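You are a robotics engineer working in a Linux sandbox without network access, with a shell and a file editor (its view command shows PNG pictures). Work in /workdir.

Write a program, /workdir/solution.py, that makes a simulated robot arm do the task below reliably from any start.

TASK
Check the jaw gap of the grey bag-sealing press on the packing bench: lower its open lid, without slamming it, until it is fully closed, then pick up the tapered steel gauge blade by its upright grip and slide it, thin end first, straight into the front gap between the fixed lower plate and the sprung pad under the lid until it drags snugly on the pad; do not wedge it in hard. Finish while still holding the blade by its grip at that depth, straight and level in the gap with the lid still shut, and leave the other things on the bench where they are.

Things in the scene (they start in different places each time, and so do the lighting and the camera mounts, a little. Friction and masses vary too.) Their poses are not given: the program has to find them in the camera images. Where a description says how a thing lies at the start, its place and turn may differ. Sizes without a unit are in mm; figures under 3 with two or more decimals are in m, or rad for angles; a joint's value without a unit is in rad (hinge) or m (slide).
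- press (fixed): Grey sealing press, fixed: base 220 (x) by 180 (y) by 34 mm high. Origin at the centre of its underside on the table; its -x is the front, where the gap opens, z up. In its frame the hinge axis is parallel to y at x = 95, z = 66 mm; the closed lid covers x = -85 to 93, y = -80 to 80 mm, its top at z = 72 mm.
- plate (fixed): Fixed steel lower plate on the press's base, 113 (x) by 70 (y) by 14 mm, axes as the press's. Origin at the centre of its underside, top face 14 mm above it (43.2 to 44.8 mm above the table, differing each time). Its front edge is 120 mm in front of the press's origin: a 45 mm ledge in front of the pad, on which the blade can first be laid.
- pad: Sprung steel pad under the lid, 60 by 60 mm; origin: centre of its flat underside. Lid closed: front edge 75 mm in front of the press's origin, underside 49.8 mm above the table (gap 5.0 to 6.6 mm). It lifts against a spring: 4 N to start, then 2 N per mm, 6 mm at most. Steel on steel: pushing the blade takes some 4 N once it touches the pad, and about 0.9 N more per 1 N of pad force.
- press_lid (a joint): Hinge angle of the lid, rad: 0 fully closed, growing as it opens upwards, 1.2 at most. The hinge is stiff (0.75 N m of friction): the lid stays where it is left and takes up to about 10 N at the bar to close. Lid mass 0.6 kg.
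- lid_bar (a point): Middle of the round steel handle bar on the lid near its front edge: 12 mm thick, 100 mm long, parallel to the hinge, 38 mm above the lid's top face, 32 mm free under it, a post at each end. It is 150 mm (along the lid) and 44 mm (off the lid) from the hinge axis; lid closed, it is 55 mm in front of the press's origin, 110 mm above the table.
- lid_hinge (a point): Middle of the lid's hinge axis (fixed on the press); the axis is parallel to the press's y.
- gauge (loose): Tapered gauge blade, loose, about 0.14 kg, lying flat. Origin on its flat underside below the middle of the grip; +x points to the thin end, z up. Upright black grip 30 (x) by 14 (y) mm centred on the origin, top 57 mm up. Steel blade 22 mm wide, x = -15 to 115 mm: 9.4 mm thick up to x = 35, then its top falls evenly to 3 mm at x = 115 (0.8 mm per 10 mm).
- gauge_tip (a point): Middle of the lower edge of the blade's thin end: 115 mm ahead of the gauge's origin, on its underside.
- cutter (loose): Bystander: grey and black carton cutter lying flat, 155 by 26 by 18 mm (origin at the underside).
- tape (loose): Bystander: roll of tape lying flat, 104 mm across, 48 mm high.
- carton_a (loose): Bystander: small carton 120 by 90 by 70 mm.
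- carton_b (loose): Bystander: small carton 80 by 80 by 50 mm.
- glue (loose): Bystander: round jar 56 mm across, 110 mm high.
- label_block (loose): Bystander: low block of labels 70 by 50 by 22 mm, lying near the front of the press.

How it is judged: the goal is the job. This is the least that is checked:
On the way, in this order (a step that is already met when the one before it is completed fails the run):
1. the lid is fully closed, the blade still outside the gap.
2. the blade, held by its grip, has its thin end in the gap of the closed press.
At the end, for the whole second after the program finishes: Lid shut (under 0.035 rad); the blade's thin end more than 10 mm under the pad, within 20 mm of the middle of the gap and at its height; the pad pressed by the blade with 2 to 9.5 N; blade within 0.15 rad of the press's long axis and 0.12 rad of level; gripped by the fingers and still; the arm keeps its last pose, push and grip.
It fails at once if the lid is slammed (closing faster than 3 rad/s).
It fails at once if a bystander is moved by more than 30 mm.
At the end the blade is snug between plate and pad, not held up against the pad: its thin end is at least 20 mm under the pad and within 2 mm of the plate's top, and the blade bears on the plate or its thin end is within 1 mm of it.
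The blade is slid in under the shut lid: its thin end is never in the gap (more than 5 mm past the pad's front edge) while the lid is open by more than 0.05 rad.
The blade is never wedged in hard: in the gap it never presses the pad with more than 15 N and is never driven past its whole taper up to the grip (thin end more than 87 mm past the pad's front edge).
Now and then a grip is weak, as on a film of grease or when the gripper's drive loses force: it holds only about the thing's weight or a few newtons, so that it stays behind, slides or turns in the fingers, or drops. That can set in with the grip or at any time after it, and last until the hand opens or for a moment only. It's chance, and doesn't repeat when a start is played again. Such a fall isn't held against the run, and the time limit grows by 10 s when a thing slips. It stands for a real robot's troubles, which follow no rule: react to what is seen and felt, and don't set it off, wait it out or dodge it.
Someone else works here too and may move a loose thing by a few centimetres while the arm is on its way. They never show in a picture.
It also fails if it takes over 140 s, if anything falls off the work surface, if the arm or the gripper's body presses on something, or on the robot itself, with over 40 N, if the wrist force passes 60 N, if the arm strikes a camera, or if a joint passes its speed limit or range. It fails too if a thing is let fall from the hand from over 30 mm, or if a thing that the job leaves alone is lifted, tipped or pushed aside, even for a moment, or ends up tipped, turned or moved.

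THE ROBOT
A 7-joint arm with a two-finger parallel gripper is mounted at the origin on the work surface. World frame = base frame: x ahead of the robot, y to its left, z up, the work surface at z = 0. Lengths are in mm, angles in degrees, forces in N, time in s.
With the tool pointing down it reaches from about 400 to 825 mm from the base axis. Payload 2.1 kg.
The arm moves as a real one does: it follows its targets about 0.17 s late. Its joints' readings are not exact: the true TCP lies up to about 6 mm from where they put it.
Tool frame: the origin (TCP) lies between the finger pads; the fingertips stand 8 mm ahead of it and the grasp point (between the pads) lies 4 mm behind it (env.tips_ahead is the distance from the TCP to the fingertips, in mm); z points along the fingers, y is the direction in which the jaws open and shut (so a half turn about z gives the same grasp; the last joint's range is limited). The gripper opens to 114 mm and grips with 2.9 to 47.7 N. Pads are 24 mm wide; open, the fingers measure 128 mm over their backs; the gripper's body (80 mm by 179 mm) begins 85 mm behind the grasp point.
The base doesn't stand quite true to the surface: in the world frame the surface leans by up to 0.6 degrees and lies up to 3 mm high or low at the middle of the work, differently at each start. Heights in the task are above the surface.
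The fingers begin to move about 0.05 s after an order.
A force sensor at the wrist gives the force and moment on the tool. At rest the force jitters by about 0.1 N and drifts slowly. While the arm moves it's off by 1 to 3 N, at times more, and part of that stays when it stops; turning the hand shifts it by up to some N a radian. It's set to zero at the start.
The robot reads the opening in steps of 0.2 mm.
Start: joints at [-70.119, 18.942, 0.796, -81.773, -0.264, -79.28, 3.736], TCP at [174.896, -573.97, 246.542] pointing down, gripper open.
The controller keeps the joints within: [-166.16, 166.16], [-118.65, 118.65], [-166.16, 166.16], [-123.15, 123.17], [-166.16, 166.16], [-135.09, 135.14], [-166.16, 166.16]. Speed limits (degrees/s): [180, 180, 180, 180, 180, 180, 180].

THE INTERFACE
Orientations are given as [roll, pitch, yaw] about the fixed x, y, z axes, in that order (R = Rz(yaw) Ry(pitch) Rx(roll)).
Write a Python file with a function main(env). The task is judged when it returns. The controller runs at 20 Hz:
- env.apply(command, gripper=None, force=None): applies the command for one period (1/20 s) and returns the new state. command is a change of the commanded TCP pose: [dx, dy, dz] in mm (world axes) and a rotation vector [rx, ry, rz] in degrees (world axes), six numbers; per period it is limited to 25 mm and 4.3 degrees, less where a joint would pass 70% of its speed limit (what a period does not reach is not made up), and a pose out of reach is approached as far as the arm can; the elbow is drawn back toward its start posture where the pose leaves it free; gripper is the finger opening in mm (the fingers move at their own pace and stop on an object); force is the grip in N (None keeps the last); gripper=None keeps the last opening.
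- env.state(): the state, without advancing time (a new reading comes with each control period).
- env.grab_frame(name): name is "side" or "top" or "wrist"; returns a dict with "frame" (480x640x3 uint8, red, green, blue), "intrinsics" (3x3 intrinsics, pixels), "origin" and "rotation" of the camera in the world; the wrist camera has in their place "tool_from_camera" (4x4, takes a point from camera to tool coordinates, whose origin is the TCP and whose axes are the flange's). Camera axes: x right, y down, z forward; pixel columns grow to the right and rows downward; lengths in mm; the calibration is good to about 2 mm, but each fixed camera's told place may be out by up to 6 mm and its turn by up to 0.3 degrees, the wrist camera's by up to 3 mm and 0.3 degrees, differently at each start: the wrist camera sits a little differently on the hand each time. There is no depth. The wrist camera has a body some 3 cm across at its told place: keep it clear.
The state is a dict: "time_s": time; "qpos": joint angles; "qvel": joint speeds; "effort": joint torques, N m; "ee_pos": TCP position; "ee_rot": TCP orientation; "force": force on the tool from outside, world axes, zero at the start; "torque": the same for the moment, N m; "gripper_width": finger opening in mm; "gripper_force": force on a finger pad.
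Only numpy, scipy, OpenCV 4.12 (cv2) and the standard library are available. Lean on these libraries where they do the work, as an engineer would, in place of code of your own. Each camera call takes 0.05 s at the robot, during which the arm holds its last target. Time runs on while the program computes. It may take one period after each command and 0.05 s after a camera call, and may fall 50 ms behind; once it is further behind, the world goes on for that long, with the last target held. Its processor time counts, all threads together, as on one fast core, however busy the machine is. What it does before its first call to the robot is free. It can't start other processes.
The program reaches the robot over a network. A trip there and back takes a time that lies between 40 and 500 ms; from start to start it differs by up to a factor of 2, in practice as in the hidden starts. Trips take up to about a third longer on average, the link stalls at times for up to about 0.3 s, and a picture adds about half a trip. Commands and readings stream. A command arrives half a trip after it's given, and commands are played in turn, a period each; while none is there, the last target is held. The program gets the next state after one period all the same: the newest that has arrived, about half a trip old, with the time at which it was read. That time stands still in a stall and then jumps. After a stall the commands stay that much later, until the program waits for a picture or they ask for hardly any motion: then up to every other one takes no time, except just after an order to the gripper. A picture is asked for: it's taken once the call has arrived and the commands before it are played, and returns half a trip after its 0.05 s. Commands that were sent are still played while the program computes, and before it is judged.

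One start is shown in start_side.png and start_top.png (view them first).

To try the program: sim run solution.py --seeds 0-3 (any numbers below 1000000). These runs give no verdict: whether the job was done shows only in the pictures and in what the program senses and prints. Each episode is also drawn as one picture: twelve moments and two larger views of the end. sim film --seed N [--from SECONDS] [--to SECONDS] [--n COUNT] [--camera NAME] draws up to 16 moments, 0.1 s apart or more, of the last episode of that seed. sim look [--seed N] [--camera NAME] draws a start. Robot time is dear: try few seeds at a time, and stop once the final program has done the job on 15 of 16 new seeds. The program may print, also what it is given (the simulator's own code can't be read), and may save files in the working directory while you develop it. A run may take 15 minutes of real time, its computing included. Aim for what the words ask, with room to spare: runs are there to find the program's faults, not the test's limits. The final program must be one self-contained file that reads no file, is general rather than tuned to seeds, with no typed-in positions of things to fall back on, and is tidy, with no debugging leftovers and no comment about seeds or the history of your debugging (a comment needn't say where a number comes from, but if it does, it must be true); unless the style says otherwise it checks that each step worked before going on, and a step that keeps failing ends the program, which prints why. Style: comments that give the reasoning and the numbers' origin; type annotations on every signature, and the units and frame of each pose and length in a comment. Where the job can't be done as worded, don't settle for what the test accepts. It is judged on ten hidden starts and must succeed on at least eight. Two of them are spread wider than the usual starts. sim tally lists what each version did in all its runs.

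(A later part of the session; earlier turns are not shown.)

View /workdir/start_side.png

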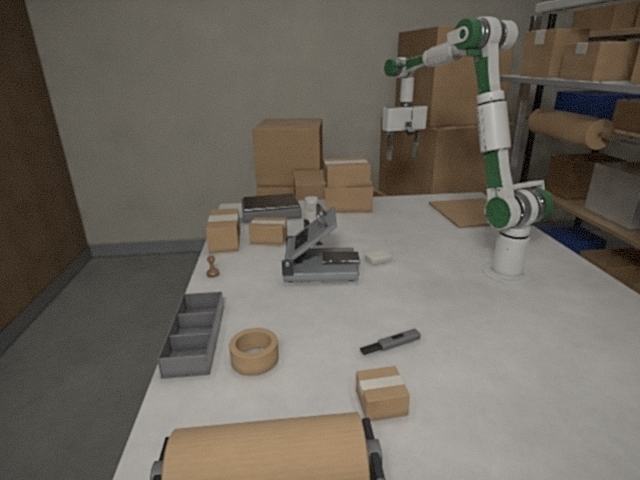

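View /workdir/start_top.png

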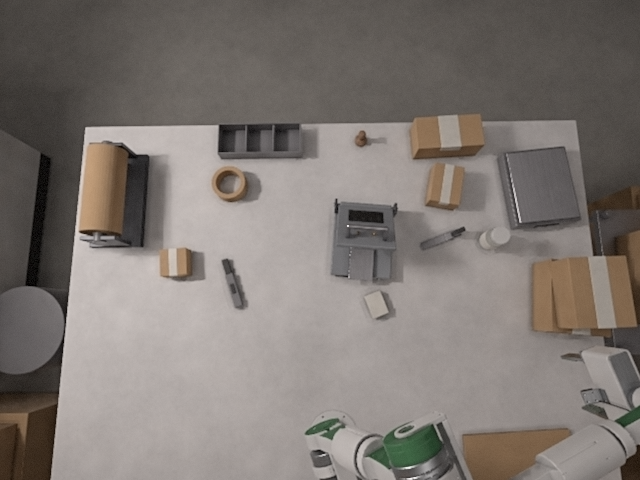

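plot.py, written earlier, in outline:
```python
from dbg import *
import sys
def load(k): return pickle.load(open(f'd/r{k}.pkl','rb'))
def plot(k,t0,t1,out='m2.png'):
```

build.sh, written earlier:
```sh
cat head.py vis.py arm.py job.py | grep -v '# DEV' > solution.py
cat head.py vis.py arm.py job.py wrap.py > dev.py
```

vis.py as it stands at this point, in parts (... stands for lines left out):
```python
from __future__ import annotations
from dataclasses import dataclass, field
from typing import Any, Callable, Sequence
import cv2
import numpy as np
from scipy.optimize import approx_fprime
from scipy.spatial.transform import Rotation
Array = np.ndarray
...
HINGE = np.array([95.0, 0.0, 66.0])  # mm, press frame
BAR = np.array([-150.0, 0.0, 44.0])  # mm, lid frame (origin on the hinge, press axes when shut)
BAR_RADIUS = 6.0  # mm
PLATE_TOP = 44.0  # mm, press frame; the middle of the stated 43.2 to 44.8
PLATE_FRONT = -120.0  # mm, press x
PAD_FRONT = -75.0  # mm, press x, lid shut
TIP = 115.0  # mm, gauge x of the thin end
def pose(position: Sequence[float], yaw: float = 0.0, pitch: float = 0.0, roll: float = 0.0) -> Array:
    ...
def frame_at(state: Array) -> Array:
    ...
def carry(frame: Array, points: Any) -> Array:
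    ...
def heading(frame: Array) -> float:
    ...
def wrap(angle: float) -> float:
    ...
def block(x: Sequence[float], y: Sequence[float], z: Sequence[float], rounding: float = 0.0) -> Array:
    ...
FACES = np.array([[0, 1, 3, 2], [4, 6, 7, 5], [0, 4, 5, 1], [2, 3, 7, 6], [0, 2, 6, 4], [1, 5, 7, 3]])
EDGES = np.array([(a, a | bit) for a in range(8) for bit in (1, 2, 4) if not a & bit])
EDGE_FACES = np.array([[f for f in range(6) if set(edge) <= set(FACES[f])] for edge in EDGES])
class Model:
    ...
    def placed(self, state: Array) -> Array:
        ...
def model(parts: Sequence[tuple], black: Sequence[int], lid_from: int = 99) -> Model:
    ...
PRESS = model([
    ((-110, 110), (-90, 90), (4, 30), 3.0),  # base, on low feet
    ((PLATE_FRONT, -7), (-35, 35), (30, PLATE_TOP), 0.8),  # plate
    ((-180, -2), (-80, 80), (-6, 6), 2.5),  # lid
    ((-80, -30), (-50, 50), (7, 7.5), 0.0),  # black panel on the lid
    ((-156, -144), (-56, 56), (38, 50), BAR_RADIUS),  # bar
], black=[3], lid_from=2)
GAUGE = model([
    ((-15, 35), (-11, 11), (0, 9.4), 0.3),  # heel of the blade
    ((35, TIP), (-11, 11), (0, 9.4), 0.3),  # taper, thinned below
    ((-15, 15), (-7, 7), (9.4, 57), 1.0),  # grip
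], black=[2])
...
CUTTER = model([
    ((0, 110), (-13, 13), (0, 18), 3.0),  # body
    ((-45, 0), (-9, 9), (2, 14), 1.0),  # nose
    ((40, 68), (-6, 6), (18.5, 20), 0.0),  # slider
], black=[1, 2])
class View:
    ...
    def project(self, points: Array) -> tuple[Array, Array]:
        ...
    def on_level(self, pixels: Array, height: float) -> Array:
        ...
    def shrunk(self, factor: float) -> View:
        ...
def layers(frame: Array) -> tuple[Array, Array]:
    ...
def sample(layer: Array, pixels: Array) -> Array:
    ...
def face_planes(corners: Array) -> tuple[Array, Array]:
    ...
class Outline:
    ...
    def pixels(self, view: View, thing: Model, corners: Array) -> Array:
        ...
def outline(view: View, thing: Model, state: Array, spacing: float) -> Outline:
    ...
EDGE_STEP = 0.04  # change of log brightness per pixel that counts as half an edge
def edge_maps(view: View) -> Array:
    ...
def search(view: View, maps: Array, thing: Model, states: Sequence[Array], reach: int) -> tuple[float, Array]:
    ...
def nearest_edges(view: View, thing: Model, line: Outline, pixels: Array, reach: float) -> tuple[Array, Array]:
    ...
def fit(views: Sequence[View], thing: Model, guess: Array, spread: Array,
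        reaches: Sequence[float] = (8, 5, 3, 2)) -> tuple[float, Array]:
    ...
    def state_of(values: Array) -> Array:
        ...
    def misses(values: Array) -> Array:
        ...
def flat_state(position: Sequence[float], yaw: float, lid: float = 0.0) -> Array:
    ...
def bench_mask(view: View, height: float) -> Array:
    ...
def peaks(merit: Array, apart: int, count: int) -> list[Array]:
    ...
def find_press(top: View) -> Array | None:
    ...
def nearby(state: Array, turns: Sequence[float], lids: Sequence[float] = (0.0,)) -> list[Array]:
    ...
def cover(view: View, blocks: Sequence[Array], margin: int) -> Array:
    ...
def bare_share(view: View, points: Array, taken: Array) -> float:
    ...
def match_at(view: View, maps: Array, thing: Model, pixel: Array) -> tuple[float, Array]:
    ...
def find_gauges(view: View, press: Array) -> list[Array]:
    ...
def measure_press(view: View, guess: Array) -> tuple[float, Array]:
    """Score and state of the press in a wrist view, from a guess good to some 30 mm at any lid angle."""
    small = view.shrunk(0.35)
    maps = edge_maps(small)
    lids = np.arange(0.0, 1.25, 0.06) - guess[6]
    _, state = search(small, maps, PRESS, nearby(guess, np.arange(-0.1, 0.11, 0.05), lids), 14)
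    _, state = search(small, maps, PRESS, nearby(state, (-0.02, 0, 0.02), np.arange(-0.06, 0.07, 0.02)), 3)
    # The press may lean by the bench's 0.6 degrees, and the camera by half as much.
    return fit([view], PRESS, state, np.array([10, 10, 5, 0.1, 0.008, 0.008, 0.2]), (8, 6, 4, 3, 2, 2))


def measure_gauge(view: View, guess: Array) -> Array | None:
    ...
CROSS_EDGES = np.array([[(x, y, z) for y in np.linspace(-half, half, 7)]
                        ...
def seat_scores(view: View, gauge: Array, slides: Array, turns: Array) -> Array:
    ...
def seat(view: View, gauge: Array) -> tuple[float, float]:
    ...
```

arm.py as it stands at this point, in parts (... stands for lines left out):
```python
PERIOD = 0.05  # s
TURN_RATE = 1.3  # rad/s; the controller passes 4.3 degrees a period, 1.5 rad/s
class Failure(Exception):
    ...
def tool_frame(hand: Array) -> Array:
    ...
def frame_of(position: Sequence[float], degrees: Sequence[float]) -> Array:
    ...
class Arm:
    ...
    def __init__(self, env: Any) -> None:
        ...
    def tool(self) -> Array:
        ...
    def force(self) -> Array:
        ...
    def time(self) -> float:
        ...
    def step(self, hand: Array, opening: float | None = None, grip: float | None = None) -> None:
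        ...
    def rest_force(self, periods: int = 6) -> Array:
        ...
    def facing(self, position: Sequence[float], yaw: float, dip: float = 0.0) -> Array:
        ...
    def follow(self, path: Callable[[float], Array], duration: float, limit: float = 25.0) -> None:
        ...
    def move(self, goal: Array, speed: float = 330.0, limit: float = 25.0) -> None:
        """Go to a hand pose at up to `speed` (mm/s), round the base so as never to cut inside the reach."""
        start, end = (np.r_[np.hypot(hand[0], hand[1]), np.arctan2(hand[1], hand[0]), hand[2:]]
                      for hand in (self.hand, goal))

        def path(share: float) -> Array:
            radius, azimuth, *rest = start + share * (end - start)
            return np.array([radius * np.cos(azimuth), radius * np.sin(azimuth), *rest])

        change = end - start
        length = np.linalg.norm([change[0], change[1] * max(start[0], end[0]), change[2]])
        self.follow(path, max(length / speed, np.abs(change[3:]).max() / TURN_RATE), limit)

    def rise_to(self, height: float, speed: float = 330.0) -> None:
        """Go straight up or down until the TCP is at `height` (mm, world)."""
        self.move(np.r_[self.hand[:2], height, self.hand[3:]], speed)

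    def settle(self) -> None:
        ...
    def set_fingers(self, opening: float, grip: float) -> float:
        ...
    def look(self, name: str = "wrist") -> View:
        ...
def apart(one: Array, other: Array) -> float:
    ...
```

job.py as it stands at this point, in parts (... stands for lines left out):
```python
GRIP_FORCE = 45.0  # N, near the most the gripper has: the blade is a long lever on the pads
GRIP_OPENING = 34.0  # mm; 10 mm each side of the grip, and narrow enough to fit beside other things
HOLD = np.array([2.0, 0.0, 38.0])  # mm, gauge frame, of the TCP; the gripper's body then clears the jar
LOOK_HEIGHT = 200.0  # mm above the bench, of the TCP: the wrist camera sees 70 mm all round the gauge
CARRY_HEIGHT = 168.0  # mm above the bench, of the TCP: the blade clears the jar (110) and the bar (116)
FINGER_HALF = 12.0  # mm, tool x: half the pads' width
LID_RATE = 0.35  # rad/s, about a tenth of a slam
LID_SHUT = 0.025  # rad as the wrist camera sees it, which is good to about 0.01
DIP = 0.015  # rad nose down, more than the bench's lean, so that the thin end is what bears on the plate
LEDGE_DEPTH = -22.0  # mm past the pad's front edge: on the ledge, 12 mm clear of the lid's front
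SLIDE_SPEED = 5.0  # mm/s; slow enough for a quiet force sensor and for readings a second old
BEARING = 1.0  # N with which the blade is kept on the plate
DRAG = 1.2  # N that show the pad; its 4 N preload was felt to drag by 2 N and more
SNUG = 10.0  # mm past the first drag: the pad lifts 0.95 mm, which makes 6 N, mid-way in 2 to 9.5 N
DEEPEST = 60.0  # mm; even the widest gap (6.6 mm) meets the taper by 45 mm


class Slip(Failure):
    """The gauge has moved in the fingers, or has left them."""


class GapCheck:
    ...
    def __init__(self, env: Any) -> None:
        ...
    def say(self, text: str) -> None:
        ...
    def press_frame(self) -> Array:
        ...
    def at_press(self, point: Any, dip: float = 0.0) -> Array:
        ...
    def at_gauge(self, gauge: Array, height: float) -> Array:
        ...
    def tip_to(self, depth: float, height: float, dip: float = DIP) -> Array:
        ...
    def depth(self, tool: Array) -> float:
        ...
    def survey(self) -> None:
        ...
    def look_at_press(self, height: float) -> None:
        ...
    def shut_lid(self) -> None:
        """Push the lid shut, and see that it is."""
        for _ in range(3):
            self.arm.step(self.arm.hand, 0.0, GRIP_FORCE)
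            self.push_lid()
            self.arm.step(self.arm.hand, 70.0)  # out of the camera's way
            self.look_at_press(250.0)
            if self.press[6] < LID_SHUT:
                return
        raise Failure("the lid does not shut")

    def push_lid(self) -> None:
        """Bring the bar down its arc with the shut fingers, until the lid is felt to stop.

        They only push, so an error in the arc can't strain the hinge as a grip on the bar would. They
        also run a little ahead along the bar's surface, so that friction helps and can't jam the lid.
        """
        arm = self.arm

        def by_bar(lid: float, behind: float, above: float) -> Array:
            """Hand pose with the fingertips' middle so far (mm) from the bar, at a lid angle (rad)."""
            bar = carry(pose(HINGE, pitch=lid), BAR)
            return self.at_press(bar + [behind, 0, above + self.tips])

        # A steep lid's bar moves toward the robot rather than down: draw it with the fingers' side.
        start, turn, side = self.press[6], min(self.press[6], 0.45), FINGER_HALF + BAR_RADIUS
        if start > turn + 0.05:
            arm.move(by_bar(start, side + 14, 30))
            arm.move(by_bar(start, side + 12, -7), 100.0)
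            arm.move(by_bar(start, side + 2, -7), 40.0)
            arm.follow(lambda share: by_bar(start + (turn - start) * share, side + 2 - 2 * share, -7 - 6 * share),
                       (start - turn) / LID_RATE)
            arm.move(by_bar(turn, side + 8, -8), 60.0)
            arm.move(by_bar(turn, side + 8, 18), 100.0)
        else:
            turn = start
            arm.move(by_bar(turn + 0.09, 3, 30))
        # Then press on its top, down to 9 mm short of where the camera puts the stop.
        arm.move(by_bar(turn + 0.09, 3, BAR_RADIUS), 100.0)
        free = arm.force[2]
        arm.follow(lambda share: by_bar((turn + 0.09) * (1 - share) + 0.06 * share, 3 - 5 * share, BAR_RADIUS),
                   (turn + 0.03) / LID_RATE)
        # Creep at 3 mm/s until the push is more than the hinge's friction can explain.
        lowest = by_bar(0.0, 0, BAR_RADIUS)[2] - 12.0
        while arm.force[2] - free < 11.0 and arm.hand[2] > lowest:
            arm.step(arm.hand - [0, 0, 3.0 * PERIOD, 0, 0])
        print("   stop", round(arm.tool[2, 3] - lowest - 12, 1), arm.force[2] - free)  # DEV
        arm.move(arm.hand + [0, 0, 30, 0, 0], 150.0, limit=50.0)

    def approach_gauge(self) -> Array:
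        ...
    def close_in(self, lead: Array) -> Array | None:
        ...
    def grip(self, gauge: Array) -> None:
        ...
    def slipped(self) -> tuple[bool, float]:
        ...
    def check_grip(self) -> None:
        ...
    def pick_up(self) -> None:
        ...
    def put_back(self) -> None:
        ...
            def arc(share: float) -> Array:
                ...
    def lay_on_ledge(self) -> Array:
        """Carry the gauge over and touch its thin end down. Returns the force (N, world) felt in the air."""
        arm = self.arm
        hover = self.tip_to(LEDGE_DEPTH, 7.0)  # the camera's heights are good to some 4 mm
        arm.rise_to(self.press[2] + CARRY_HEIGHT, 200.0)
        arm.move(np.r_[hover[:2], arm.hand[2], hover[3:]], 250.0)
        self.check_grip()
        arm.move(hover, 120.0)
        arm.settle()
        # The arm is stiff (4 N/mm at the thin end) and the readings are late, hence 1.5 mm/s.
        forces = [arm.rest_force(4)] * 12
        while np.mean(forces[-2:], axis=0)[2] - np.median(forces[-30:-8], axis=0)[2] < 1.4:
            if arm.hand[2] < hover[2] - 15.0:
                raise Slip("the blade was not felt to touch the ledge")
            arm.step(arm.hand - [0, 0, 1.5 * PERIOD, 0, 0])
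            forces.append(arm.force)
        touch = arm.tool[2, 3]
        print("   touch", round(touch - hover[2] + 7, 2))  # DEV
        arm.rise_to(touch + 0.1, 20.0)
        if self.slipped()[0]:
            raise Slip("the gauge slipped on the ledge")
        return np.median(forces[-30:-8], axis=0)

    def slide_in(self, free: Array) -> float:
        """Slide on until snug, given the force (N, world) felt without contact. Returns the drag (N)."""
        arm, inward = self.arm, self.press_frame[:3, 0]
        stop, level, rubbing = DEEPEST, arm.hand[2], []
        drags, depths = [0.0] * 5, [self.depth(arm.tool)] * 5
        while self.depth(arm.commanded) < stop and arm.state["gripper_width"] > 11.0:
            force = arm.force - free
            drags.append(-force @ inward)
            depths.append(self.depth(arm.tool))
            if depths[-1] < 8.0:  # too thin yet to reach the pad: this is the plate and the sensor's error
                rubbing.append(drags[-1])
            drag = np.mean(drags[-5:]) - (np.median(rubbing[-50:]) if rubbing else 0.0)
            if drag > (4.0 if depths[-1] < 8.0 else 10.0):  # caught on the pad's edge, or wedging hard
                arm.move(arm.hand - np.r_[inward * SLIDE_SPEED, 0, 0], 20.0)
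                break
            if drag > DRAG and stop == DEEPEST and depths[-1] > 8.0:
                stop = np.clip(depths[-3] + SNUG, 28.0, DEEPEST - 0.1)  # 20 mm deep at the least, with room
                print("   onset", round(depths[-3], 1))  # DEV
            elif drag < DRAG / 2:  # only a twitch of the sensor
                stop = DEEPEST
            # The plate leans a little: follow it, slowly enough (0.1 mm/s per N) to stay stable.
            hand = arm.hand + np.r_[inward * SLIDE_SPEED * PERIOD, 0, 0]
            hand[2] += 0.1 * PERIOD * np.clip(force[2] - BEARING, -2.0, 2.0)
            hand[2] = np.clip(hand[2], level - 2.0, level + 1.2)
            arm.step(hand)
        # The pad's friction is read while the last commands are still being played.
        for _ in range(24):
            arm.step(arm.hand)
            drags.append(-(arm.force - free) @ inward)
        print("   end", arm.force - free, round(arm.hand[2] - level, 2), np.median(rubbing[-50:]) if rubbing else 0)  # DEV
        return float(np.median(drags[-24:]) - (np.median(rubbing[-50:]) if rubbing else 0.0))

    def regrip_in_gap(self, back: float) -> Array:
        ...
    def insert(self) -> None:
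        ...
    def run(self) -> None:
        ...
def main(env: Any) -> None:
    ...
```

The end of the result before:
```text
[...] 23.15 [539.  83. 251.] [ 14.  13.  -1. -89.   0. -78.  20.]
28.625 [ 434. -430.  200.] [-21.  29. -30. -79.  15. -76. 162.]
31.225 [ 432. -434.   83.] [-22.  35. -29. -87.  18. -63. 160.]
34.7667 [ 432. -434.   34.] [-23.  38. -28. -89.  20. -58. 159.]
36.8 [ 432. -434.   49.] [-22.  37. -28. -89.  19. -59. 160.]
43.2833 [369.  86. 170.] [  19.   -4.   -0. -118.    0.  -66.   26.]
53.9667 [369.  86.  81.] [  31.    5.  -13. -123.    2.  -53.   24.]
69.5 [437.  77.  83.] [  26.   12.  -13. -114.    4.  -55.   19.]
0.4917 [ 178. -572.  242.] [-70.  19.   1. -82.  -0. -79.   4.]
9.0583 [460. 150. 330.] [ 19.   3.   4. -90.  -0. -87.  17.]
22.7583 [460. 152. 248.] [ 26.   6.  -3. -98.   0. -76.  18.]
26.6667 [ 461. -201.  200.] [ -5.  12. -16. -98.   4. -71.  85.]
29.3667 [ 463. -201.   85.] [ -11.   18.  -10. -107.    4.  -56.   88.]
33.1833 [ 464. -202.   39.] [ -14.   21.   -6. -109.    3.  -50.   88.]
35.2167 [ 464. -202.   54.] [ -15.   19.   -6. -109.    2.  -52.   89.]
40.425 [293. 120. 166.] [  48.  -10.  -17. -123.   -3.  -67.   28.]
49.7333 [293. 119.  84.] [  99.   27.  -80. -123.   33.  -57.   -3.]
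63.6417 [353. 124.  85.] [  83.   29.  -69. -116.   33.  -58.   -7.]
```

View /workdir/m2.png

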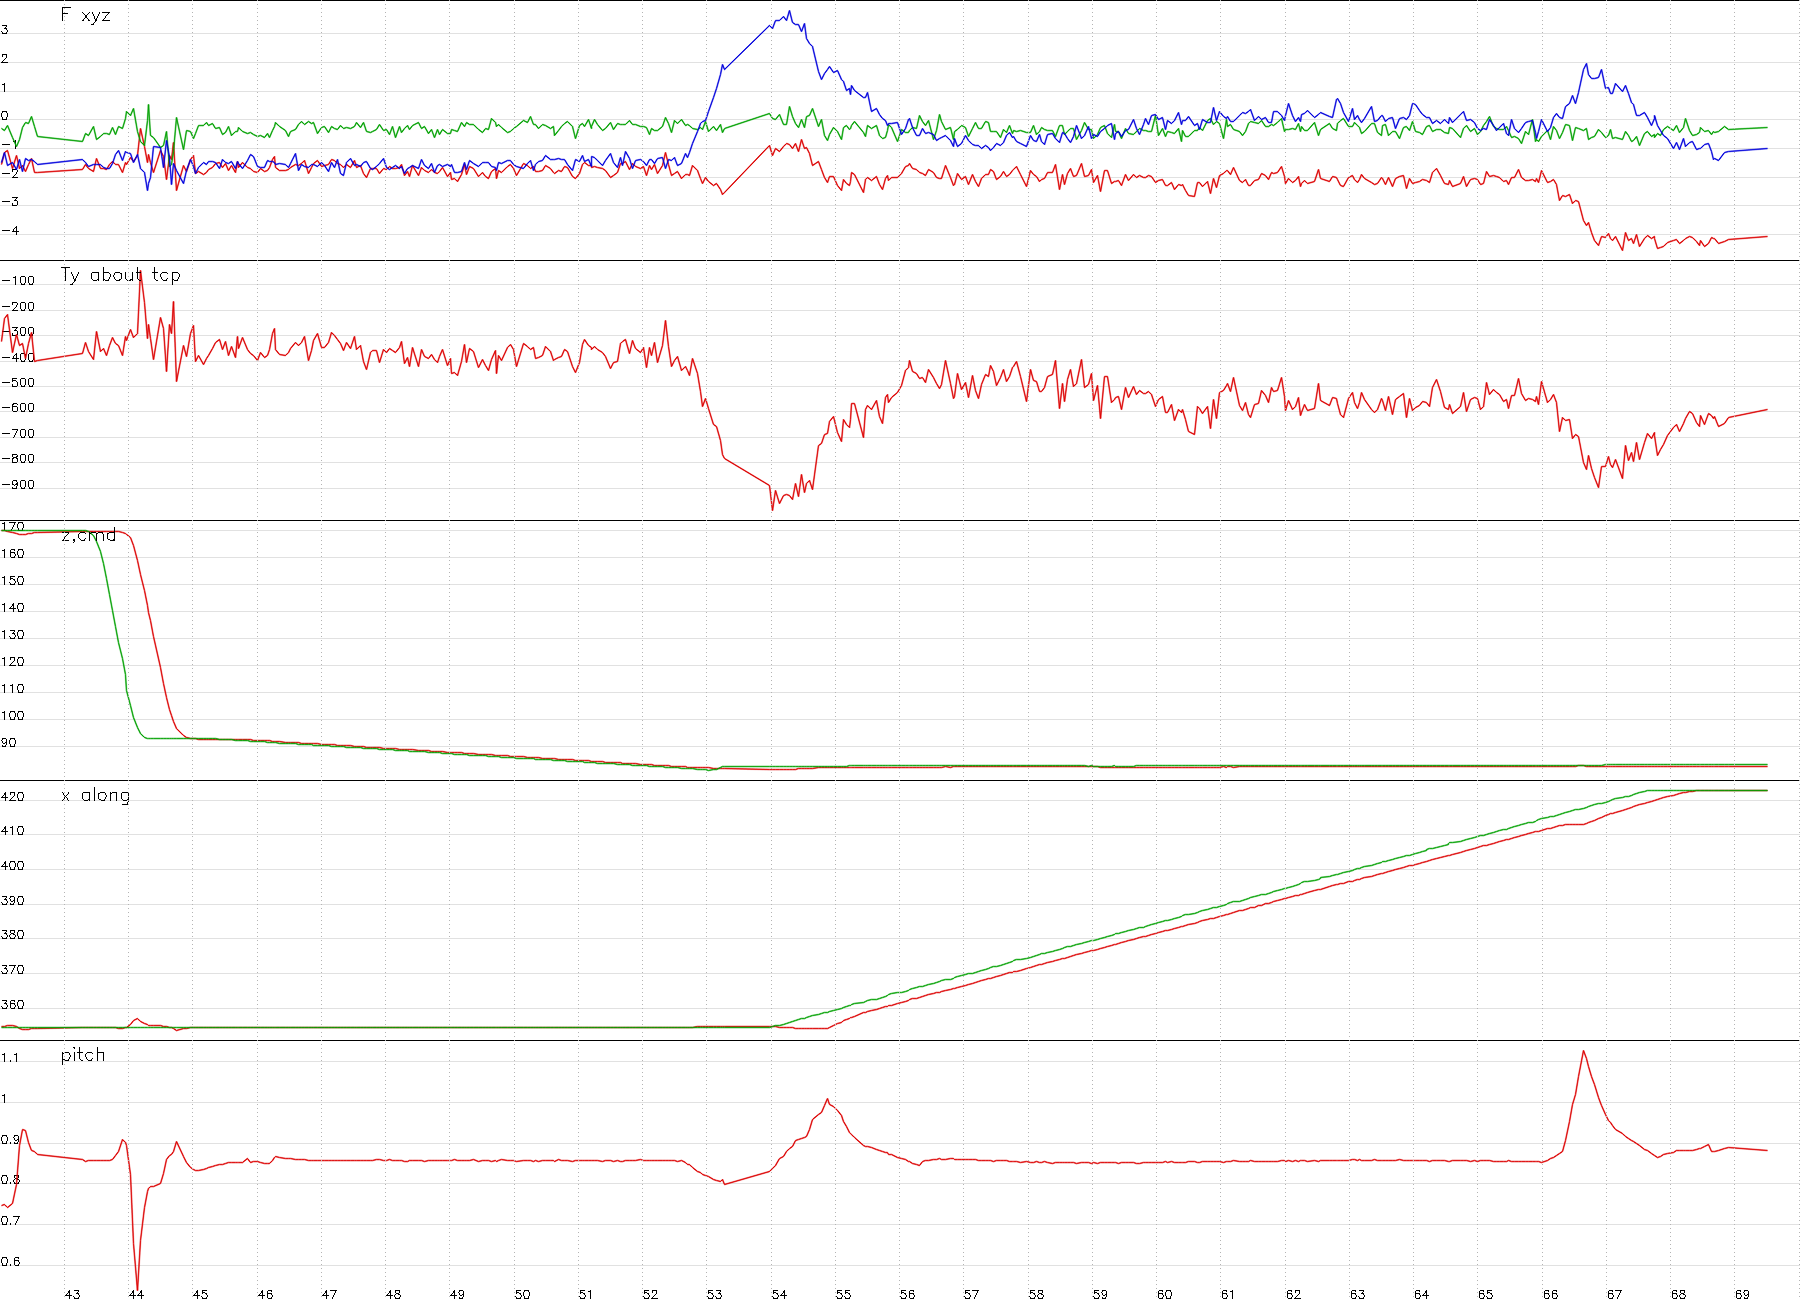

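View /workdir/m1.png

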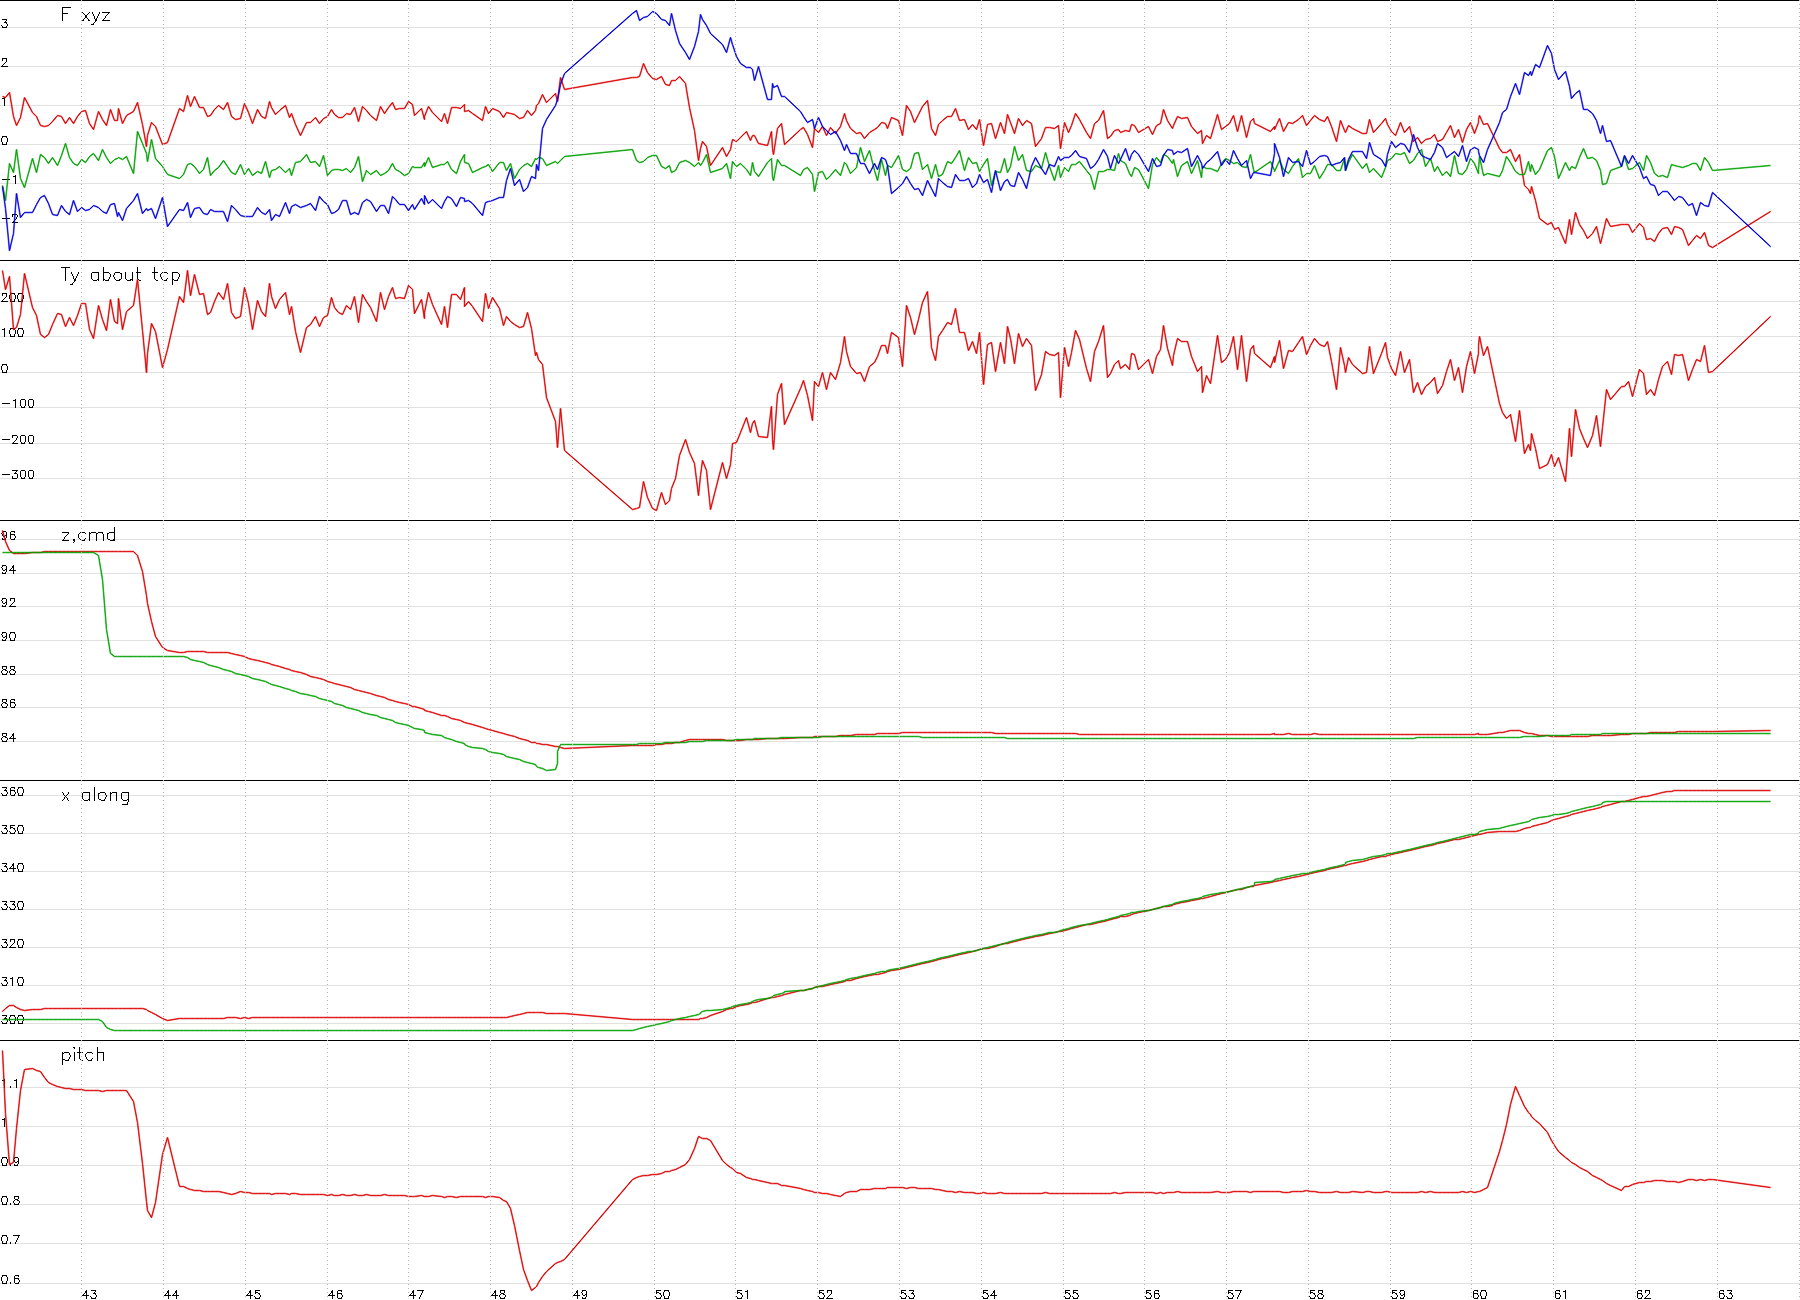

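```bash
cd /workdir; cat > t5.py <<'E'
from plot import *
import re
sets=[]
for k,init in ((0,[633.08,26.15,1.3,-.303,0,0,.688]),(1,[576.5,58.2,1.5,-.13,0,0,.818]),(2,[501.5,135.5,-2,.077,0,0,.674])):
    l,p,n=load(k); s=np.array(init); sets+= [(mk(p[1]),s.copy())]; s[6]=0; sets+=[(mk(p[2]),s)]
names='bx by bz0 bz1 br lx ly lz0 lz1 lr px0 px1 py pz'.split()
x=np.array([110,90,4,30,3,180,80,-6,6,2.5,80,30,50,7.5])
def M(x):
    d=dict(zip(names,x))
    return model([((-d['bx'],d['bx']),(-d['by'],d['by']),(d['bz0'],d['bz1']),d['br']),((-120,-7),(-35,35),(30,44),.8),((-d['lx'],-2),(-d['ly'],d['ly']),(d['lz0'],d['lz1']),d['lr']),((-d['px0'],-d['px1']),(-d['py'],d['py']),(d['pz']-.5,d['pz']),0.),((-156,-144),(-56,56),(38,50),6.)],black=[3],lid_from=2)
def ev(x,pr=False):
    m=M(x);t=0
    for v,s in sets:
        sc,r=fit([v],m,s,np.array([10,10,5,.1,.008,.008,.2]),(5,3,2,2));t+=sc
        if pr: print(round(sc,2),r)
    return t/len(sets)
print(ev(x,1))
for i,vals in ((3,(28,30,32,34)),(7,(-6,-4,-2)),(9,(1.5,2.5,3.5,4.5)),(4,(2,3,4,6)),(13,(7,8,9)),(1,(89,90)),(6,(79,79.5,80)),(0,(109,110)),(5,(179,180)),(2,(2,4,6))):
    r=[]
    for a in vals: y=x.copy();y[i]=a;r.append(ev(y))
    print(names[i],vals,np.array(r)); x[i]=vals[int(np.argmax(r))]
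print(x,ev(x,1))
ims=[draw(v,[(M(x),fit([v],M(x),s,np.array([10,10,5,.1,.008,.008,.2]),(5,3,2,2))[1])],3,6)[0:1000,700:1650] for v,s in sets[2:]]
cv2.imwrite('m.png',np.vstack([np.hstack(ims[:2]),np.hstack(ims[2:])]))
E
OMP_NUM_THREADS=1 python3 t5.py
```

View /workdir/m.png

```text
0.65 [633.091  26.164   1.373  -0.303   0.01    0.005   0.688]
0.74 [634.155  26.017   2.863  -0.303   0.008   0.003   0.004]
0.75 [576.547  58.196   1.518  -0.13    0.007   0.009   0.818]
0.68 [576.7    58.104   1.83   -0.131   0.004   0.004  -0.004]
0.73 [501.502 135.558  -2.021   0.077   0.009   0.003   0.674]
0.74 [501.722 135.616  -1.514   0.077   0.006  -0.002   0.004]
0.714845617612203
bz1 (28, 30, 32, 34) [0.688 0.715 0.705 0.687]
lz0 (-6, -4, -2) [0.715 0.685 0.685]
lr (1.5, 2.5, 3.5, 4.5) [0.694 0.715 0.708 0.703]
br (2, 3, 4, 6) [0.705 0.715 0.695 0.695]
pz (7, 8, 9) [0.716 0.688 0.696]
by (89, 90) [0.687 0.716]
ly (79, 79.5, 80) [0.69  0.692 0.716]
bx (109, 110) [0.679 0.716]
lx (179, 180) [0.689 0.716]
bz0 (2, 4, 6) [0.716 0.716 0.716]
0.64 [633.046  26.145   1.284  -0.303   0.009   0.005   0.689]
0.74 [634.165  26.003   2.934  -0.303   0.008   0.003   0.004]
0.75 [576.69   58.195   1.868  -0.13    0.009   0.009   0.814]
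0.68 [576.753  58.094   1.957  -0.131   0.003   0.004  -0.005]
0.74 [501.664 135.591  -1.606   0.077   0.011   0.003   0.67 ]
0.74 [501.756 135.614  -1.43    0.077   0.006  -0.002   0.003]
[110.   90.    2.   30.    3.  180.   80.   -6.    6.    2.5  80.   30.   50.    7. ] 0.7156590421994528
```

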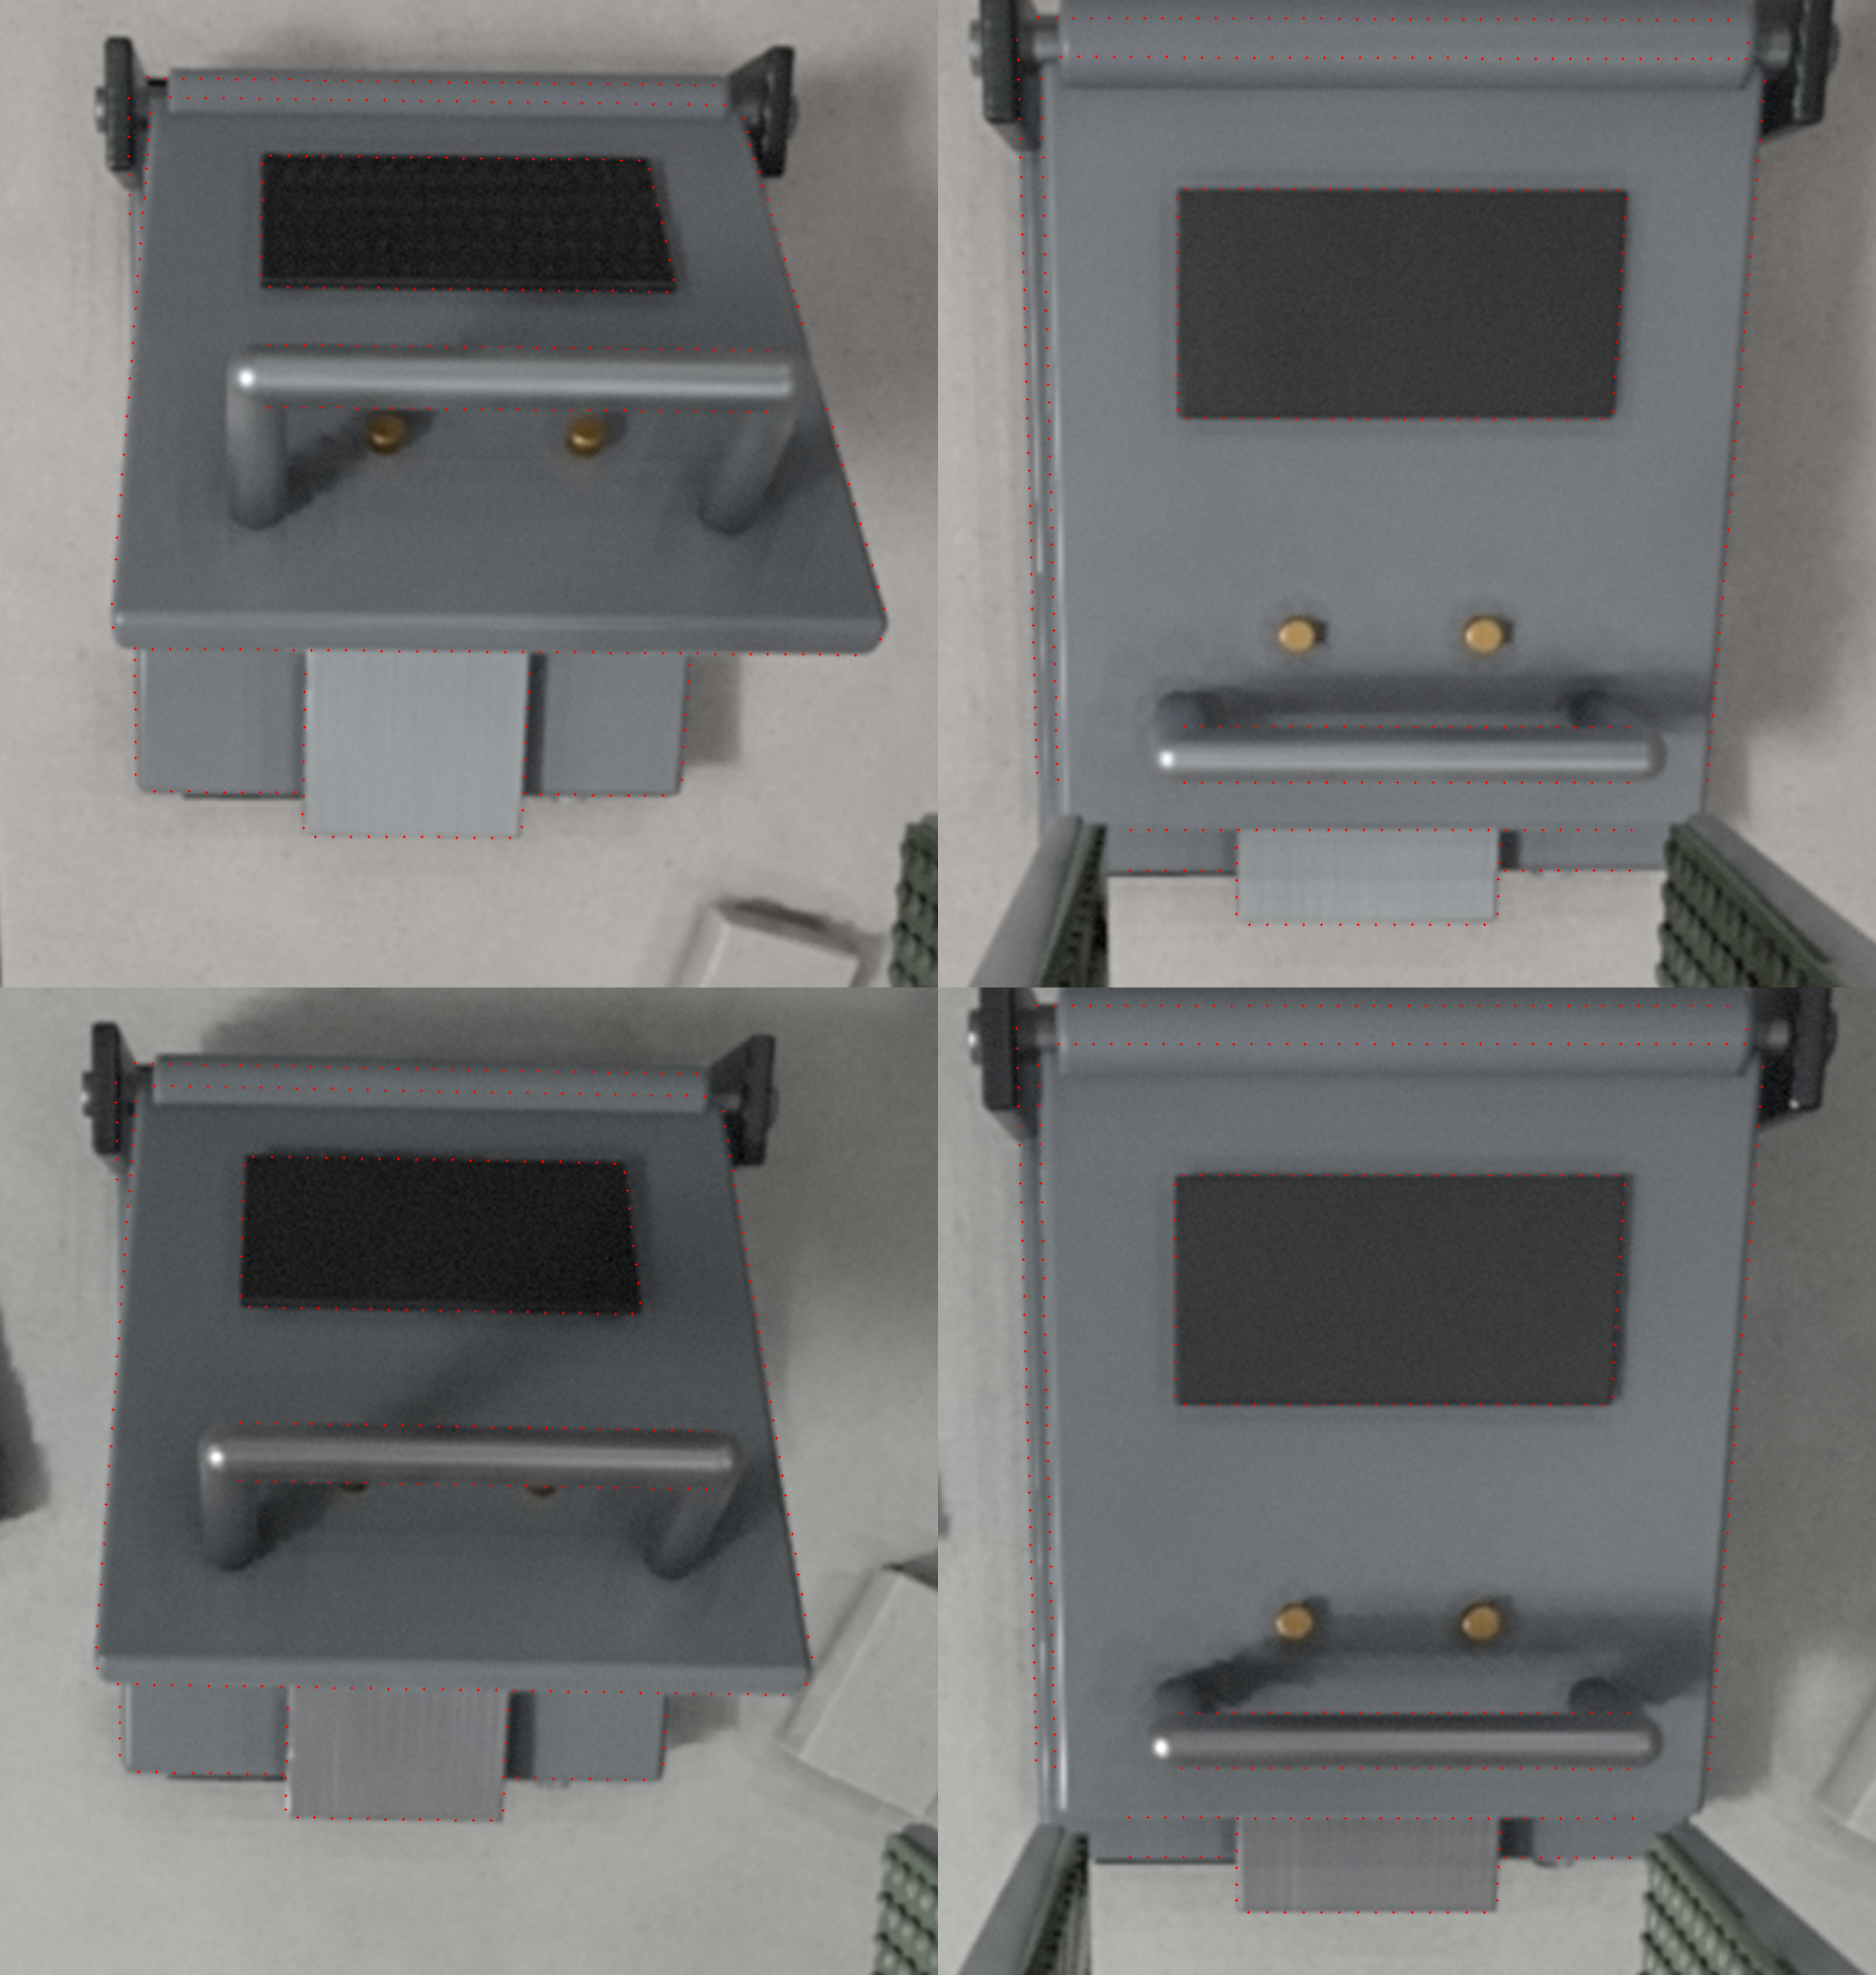

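```bash
cd /workdir; python3 - <<'E'
def rep(f,*prs):
    s=open(f).read()
    for a,b in prs:
        assert s.count(a)==1,(f,a,s.count(a)); s=s.replace(a,b)
    open(f,'w').write(s)
rep('vis.py',('''    return fit([view], PRESS, state, np.array([10, 10, 5, 0.1, 0.008, 0.008, 0.2]), (8, 6, 4, 3, 2, 2))
''','''    spread = np.array([10, 10, 5, 0.1, 0.008, 0.008, 0.2])
    return max((fit([view], PRESS, start, spread, (6, 4, 3, 2, 2)) for start in nearby(state, (0,), (-0.03, 0, 0.03))),
               key=lambda result: result[0])
'''))
rep('arm.py',('''        change = end - start
''','''        change = end - start
        if end[0] < 400.0 and change[2] < 0:  # there the elbow has to swing aside, which takes time
            speed = min(speed, 50.0)
'''))
rep('job.py',("LID_SHUT = 0.025  # rad as the wrist camera sees it, which is good to about 0.01","LID_SHUT = 0.035  # rad as the wrist camera sees it, which is good to about 0.01"),
('''            self.push_lid()
''','''            stopped = self.push_lid()
'''),("if self.press[6] < LID_SHUT:","if stopped and self.press[6] < LID_SHUT:"),
("def push_lid(self) -> None:","def push_lid(self) -> bool:"),
("with the shut fingers, until the lid is felt to stop.","with the shut fingers. Returns whether the lid was felt to stop."),
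('''        arm.move(arm.hand + [0, 0, 30, 0, 0], 150.0, limit=50.0)
''','''        stopped = arm.hand[2] > lowest
        arm.move(arm.hand + [0, 0, 30, 0, 0], 150.0, limit=50.0)
        return stopped
'''),("[2] - 12.0\n","[2] - 15.0\n"),("lowest - 12","lowest - 15"),
("DRAG = 1.2 ","DRAG = 1.0 "),
("stop = np.clip(depths[-3] + SNUG, 28.0, DEEPEST - 0.1)  # 20 mm deep at the least, with room","stop = np.clip(depths[-3] + SNUG, SHALLOWEST, DEEPEST - 0.1)"),
("DEEPEST = 60.0","SHALLOWEST = 32.0  # mm; even the narrowest gap (5 mm) presses with only 6 N there\nDEEPEST = 60.0"),
('''            hand[2] += 0.1 * PERIOD * np.clip(force[2] - BEARING, -2.0, 2.0)
''','''            # The pad's drag nods the hand down for a moment, which is no reason to lift the blade.
            hand[2] += 0.1 * PERIOD * np.clip(force[2] - BEARING, -2.0, 2.0 if drag < DRAG / 2 else 0.0)
'''))
E
sh build.sh; for s in 58 49 61 12; do sim run dev.py --seeds $s; done
```

```text
seed 58: ran (95.19 s, 1.99 s of it while the program computed)
  peaks (forces smoothed over 0.04 s; joint_speed as a share of its limit): {'wrist_N': 19.48, 'joint_speed': 0.54}; upsets: ['gauge was moved 17 mm at 15.5 s']
  printed:
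       press 0.68 [528.519 -22.252  -3.615  -0.186   0.008   0.003   0.686]
      8.2 s  press at [529.0, -22.0, -4.0] mm, lid at 0.686 rad
       stop 1.1 12.186078835232665
       press 0.38 [524.762 -19.666  -6.073  -0.175   0.008   0.003   0.266]
       press 0.74 [528.695 -22.184  -3.421  -0.187   0.013   0.     -0.028]
     23.8 s  press at [529.0, -22.0, -3.0] mm, lid at -0.028 rad
       gauge 0.45 0.77 [500.05  322.638   0.548   3.777   0.      0.      0.   ]
       gauge 0.65 0.7 [ 500.335 -269.471   -0.799    5.191    0.       0.       0.   ]
       gauge 0.61 0.79 [430.901 274.657   1.099   0.632   0.      0.      0.   ]
     40.1 s  looking for the gauge from above again
       gauge 0.71 0.46 [ 501.02  -269.409   -1.878    2.027    0.       0.       0.   ]
       gauge 0.65 0.44 [ 502.91  -270.156   -3.178    2.03     0.       0.       0.   ]
       seat 0.5 0.0 0.98
       seat 0.5 0.0 0.97
     61.9 s  holding the gauge
       seat 0.25 0.0 0.95
       touch -0.17
       seat 0.25 0.0 0.97
     77.2 s  the blade is on the ledge
       onset 39.2
       end [-3.427  0.565  4.95 ] 0.13 0.30649389263023885
       seat 0.25 0.0 0.96
     93.5 s  snug: 49 mm under the pad, dragging with 3.2 N
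    log 3
seed 58 drawn, picture: /workdir/pics/film_12_58.png
1 run
seed 49: ran (94.12 s, 4.44 s of it while the program computed)
  peaks (forces smoothed over 0.04 s; joint_speed as a share of its limit): {'wrist_N': 15.92, 'joint_speed': 0.48}; upsets: ['gauge was moved 26 mm at 23.8 s']
  printed:
       press 0.75 [612.21  -71.987  -0.611   0.063   0.004   0.007   0.676]
      8.6 s  press at [612.0, -72.0, -1.0] mm, lid at 0.676 rad
       stop 1.4 11.204981718499164
       press 0.68 [612.624 -71.837   0.62    0.06    0.004   0.005  -0.001]
     21.4 s  press at [613.0, -72.0, 1.0] mm, lid at -0.001 rad
       gauge 0.69 0.36 [ 579.899 -268.225   -0.639    2.555    0.       0.       0.   ]
       gauge 0.38 0.43 [ 579.529 -268.823   -0.484    5.76     0.       0.       0.   ]
       gauge 0.21 0.16 [771.676 336.26   -0.142   3.514   0.      0.      0.   ]
       gauge 0.49 0.47 [441.05  305.143   0.038   2.608   0.      0.      0.   ]
     40.2 s  looking for the gauge from above again
       gauge 0.73 0.49 [ 579.731 -268.235   -0.448    2.557    0.       0.       0.   ]
       gauge 0.39 0.38 [ 579.32  -268.851   -0.303    5.762    0.       0.       0.   ]
       gauge 0.11 0.12 [764.412 332.41    0.015   3.066   0.      0.      0.   ]
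       gauge 0.45 0.41 [498.609 -56.781  -0.011   1.571   0.      0.      0.   ]
     63.4 s  looking for the gauge from above again
       gauge 0.74 0.49 [ 579.684 -268.317   -0.428    2.556    0.       0.       0.   ]
       gauge 0.35 0.36 [ 579.748 -268.612   -0.876    5.757    0.       0.       0.   ]
       gauge 0.42 0.44 [497.99  -56.568  -0.011   1.567   0.      0.      0.   ]
       gauge 0.22 0.27 [772.468 350.976  -0.157  -0.022   0.      0.      0.   ]
     85.9 s  looking for the gauge from above again
     91.7 s  giving up: no gauge lying flat on the bench is to be seen
    log 4
seed 49 drawn, picture: /workdir/pics/film_13_49.png
1 run
seed 61: ran (39.21 s, 1.79 s of it while the program computed)
  peaks (forces smoothed over 0.04 s; joint_speed as a share of its limit): {'wrist_N': 16.17, 'joint_speed': 0.18}; upsets: ['gauge was moved 24 mm at 9.7 s']
  printed:
       press 0.65 [565.936  38.881  -3.761   0.11    0.007   0.002   0.554]
      7.9 s  press at [566.0, 39.0, -4.0] mm, lid at 0.554 rad
       stop 0.9 11.081544743953009
       press 0.51 [562.871  38.178  -4.187   0.11    0.007   0.001   0.246]
     20.3 s  press at [563.0, 38.0, -4.0] mm, lid at 0.246 rad
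       stop 1.3 11.429886706539609
       press 0.48 [562.944  38.568  -4.518   0.109   0.009   0.002   0.224]
     29.1 s  press at [563.0, 39.0, -5.0] mm, lid at 0.224 rad
       stop 1.6 11.051059617858664
       press 0.49 [562.573  38.24   -3.408   0.109   0.009   0.001   0.243]
     37.6 s  press at [563.0, 38.0, -3.0] mm, lid at 0.243 rad
     37.6 s  giving up: the lid does not shut
    log 5
seed 61 drawn, picture: /workdir/pics/film_14_61.png
1 run
seed 12: ran (76.47 s, 1.72 s of it while the program computed)
  peaks (forces smoothed over 0.04 s; joint_speed as a share of its limit): {'wrist_N': 15.41, 'joint_speed': 0.6}
  printed:
       press 0.73 [561.038 185.809   1.037  -0.207   0.006  -0.002   0.802]
      8.2 s  press at [561.0, 186.0, 1.0] mm, lid at 0.802 rad
       stop -0.7 11.295616066494286
       press 0.71 [562.03  184.179   2.389  -0.21   -0.002  -0.006  -0.023]
     21.9 s  press at [562.0, 184.0, 2.0] mm, lid at -0.023 rad
       gauge 0.33 0.0 [ 598.422 -574.64     0.004    1.588    0.       0.       0.   ]
       gauge 0.7 0.46 [ 543.091 -261.949    0.265    1.31     0.       0.       0.   ]
       gauge 0.64 0.35 [ 544.753 -262.345    2.555    1.314    0.       0.       0.   ]
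       seat 0.0 0.01 0.98
       seat 0.0 0.01 0.98
     45.4 s  holding the gauge
       seat -0.5 0.01 0.97
       touch -2.78
       seat -0.5 0.01 0.97
     61.4 s  the blade is on the ledge
       onset 26.3
       end [-2.922  0.513  1.962] 0.39 0.3462560293478174
       seat -0.5 0.01 0.97
     74.9 s  snug: 37 mm under the pad, dragging with 2.8 N
    log 6
seed 12 drawn, picture: /workdir/pics/film_15_12.png
1 run
```

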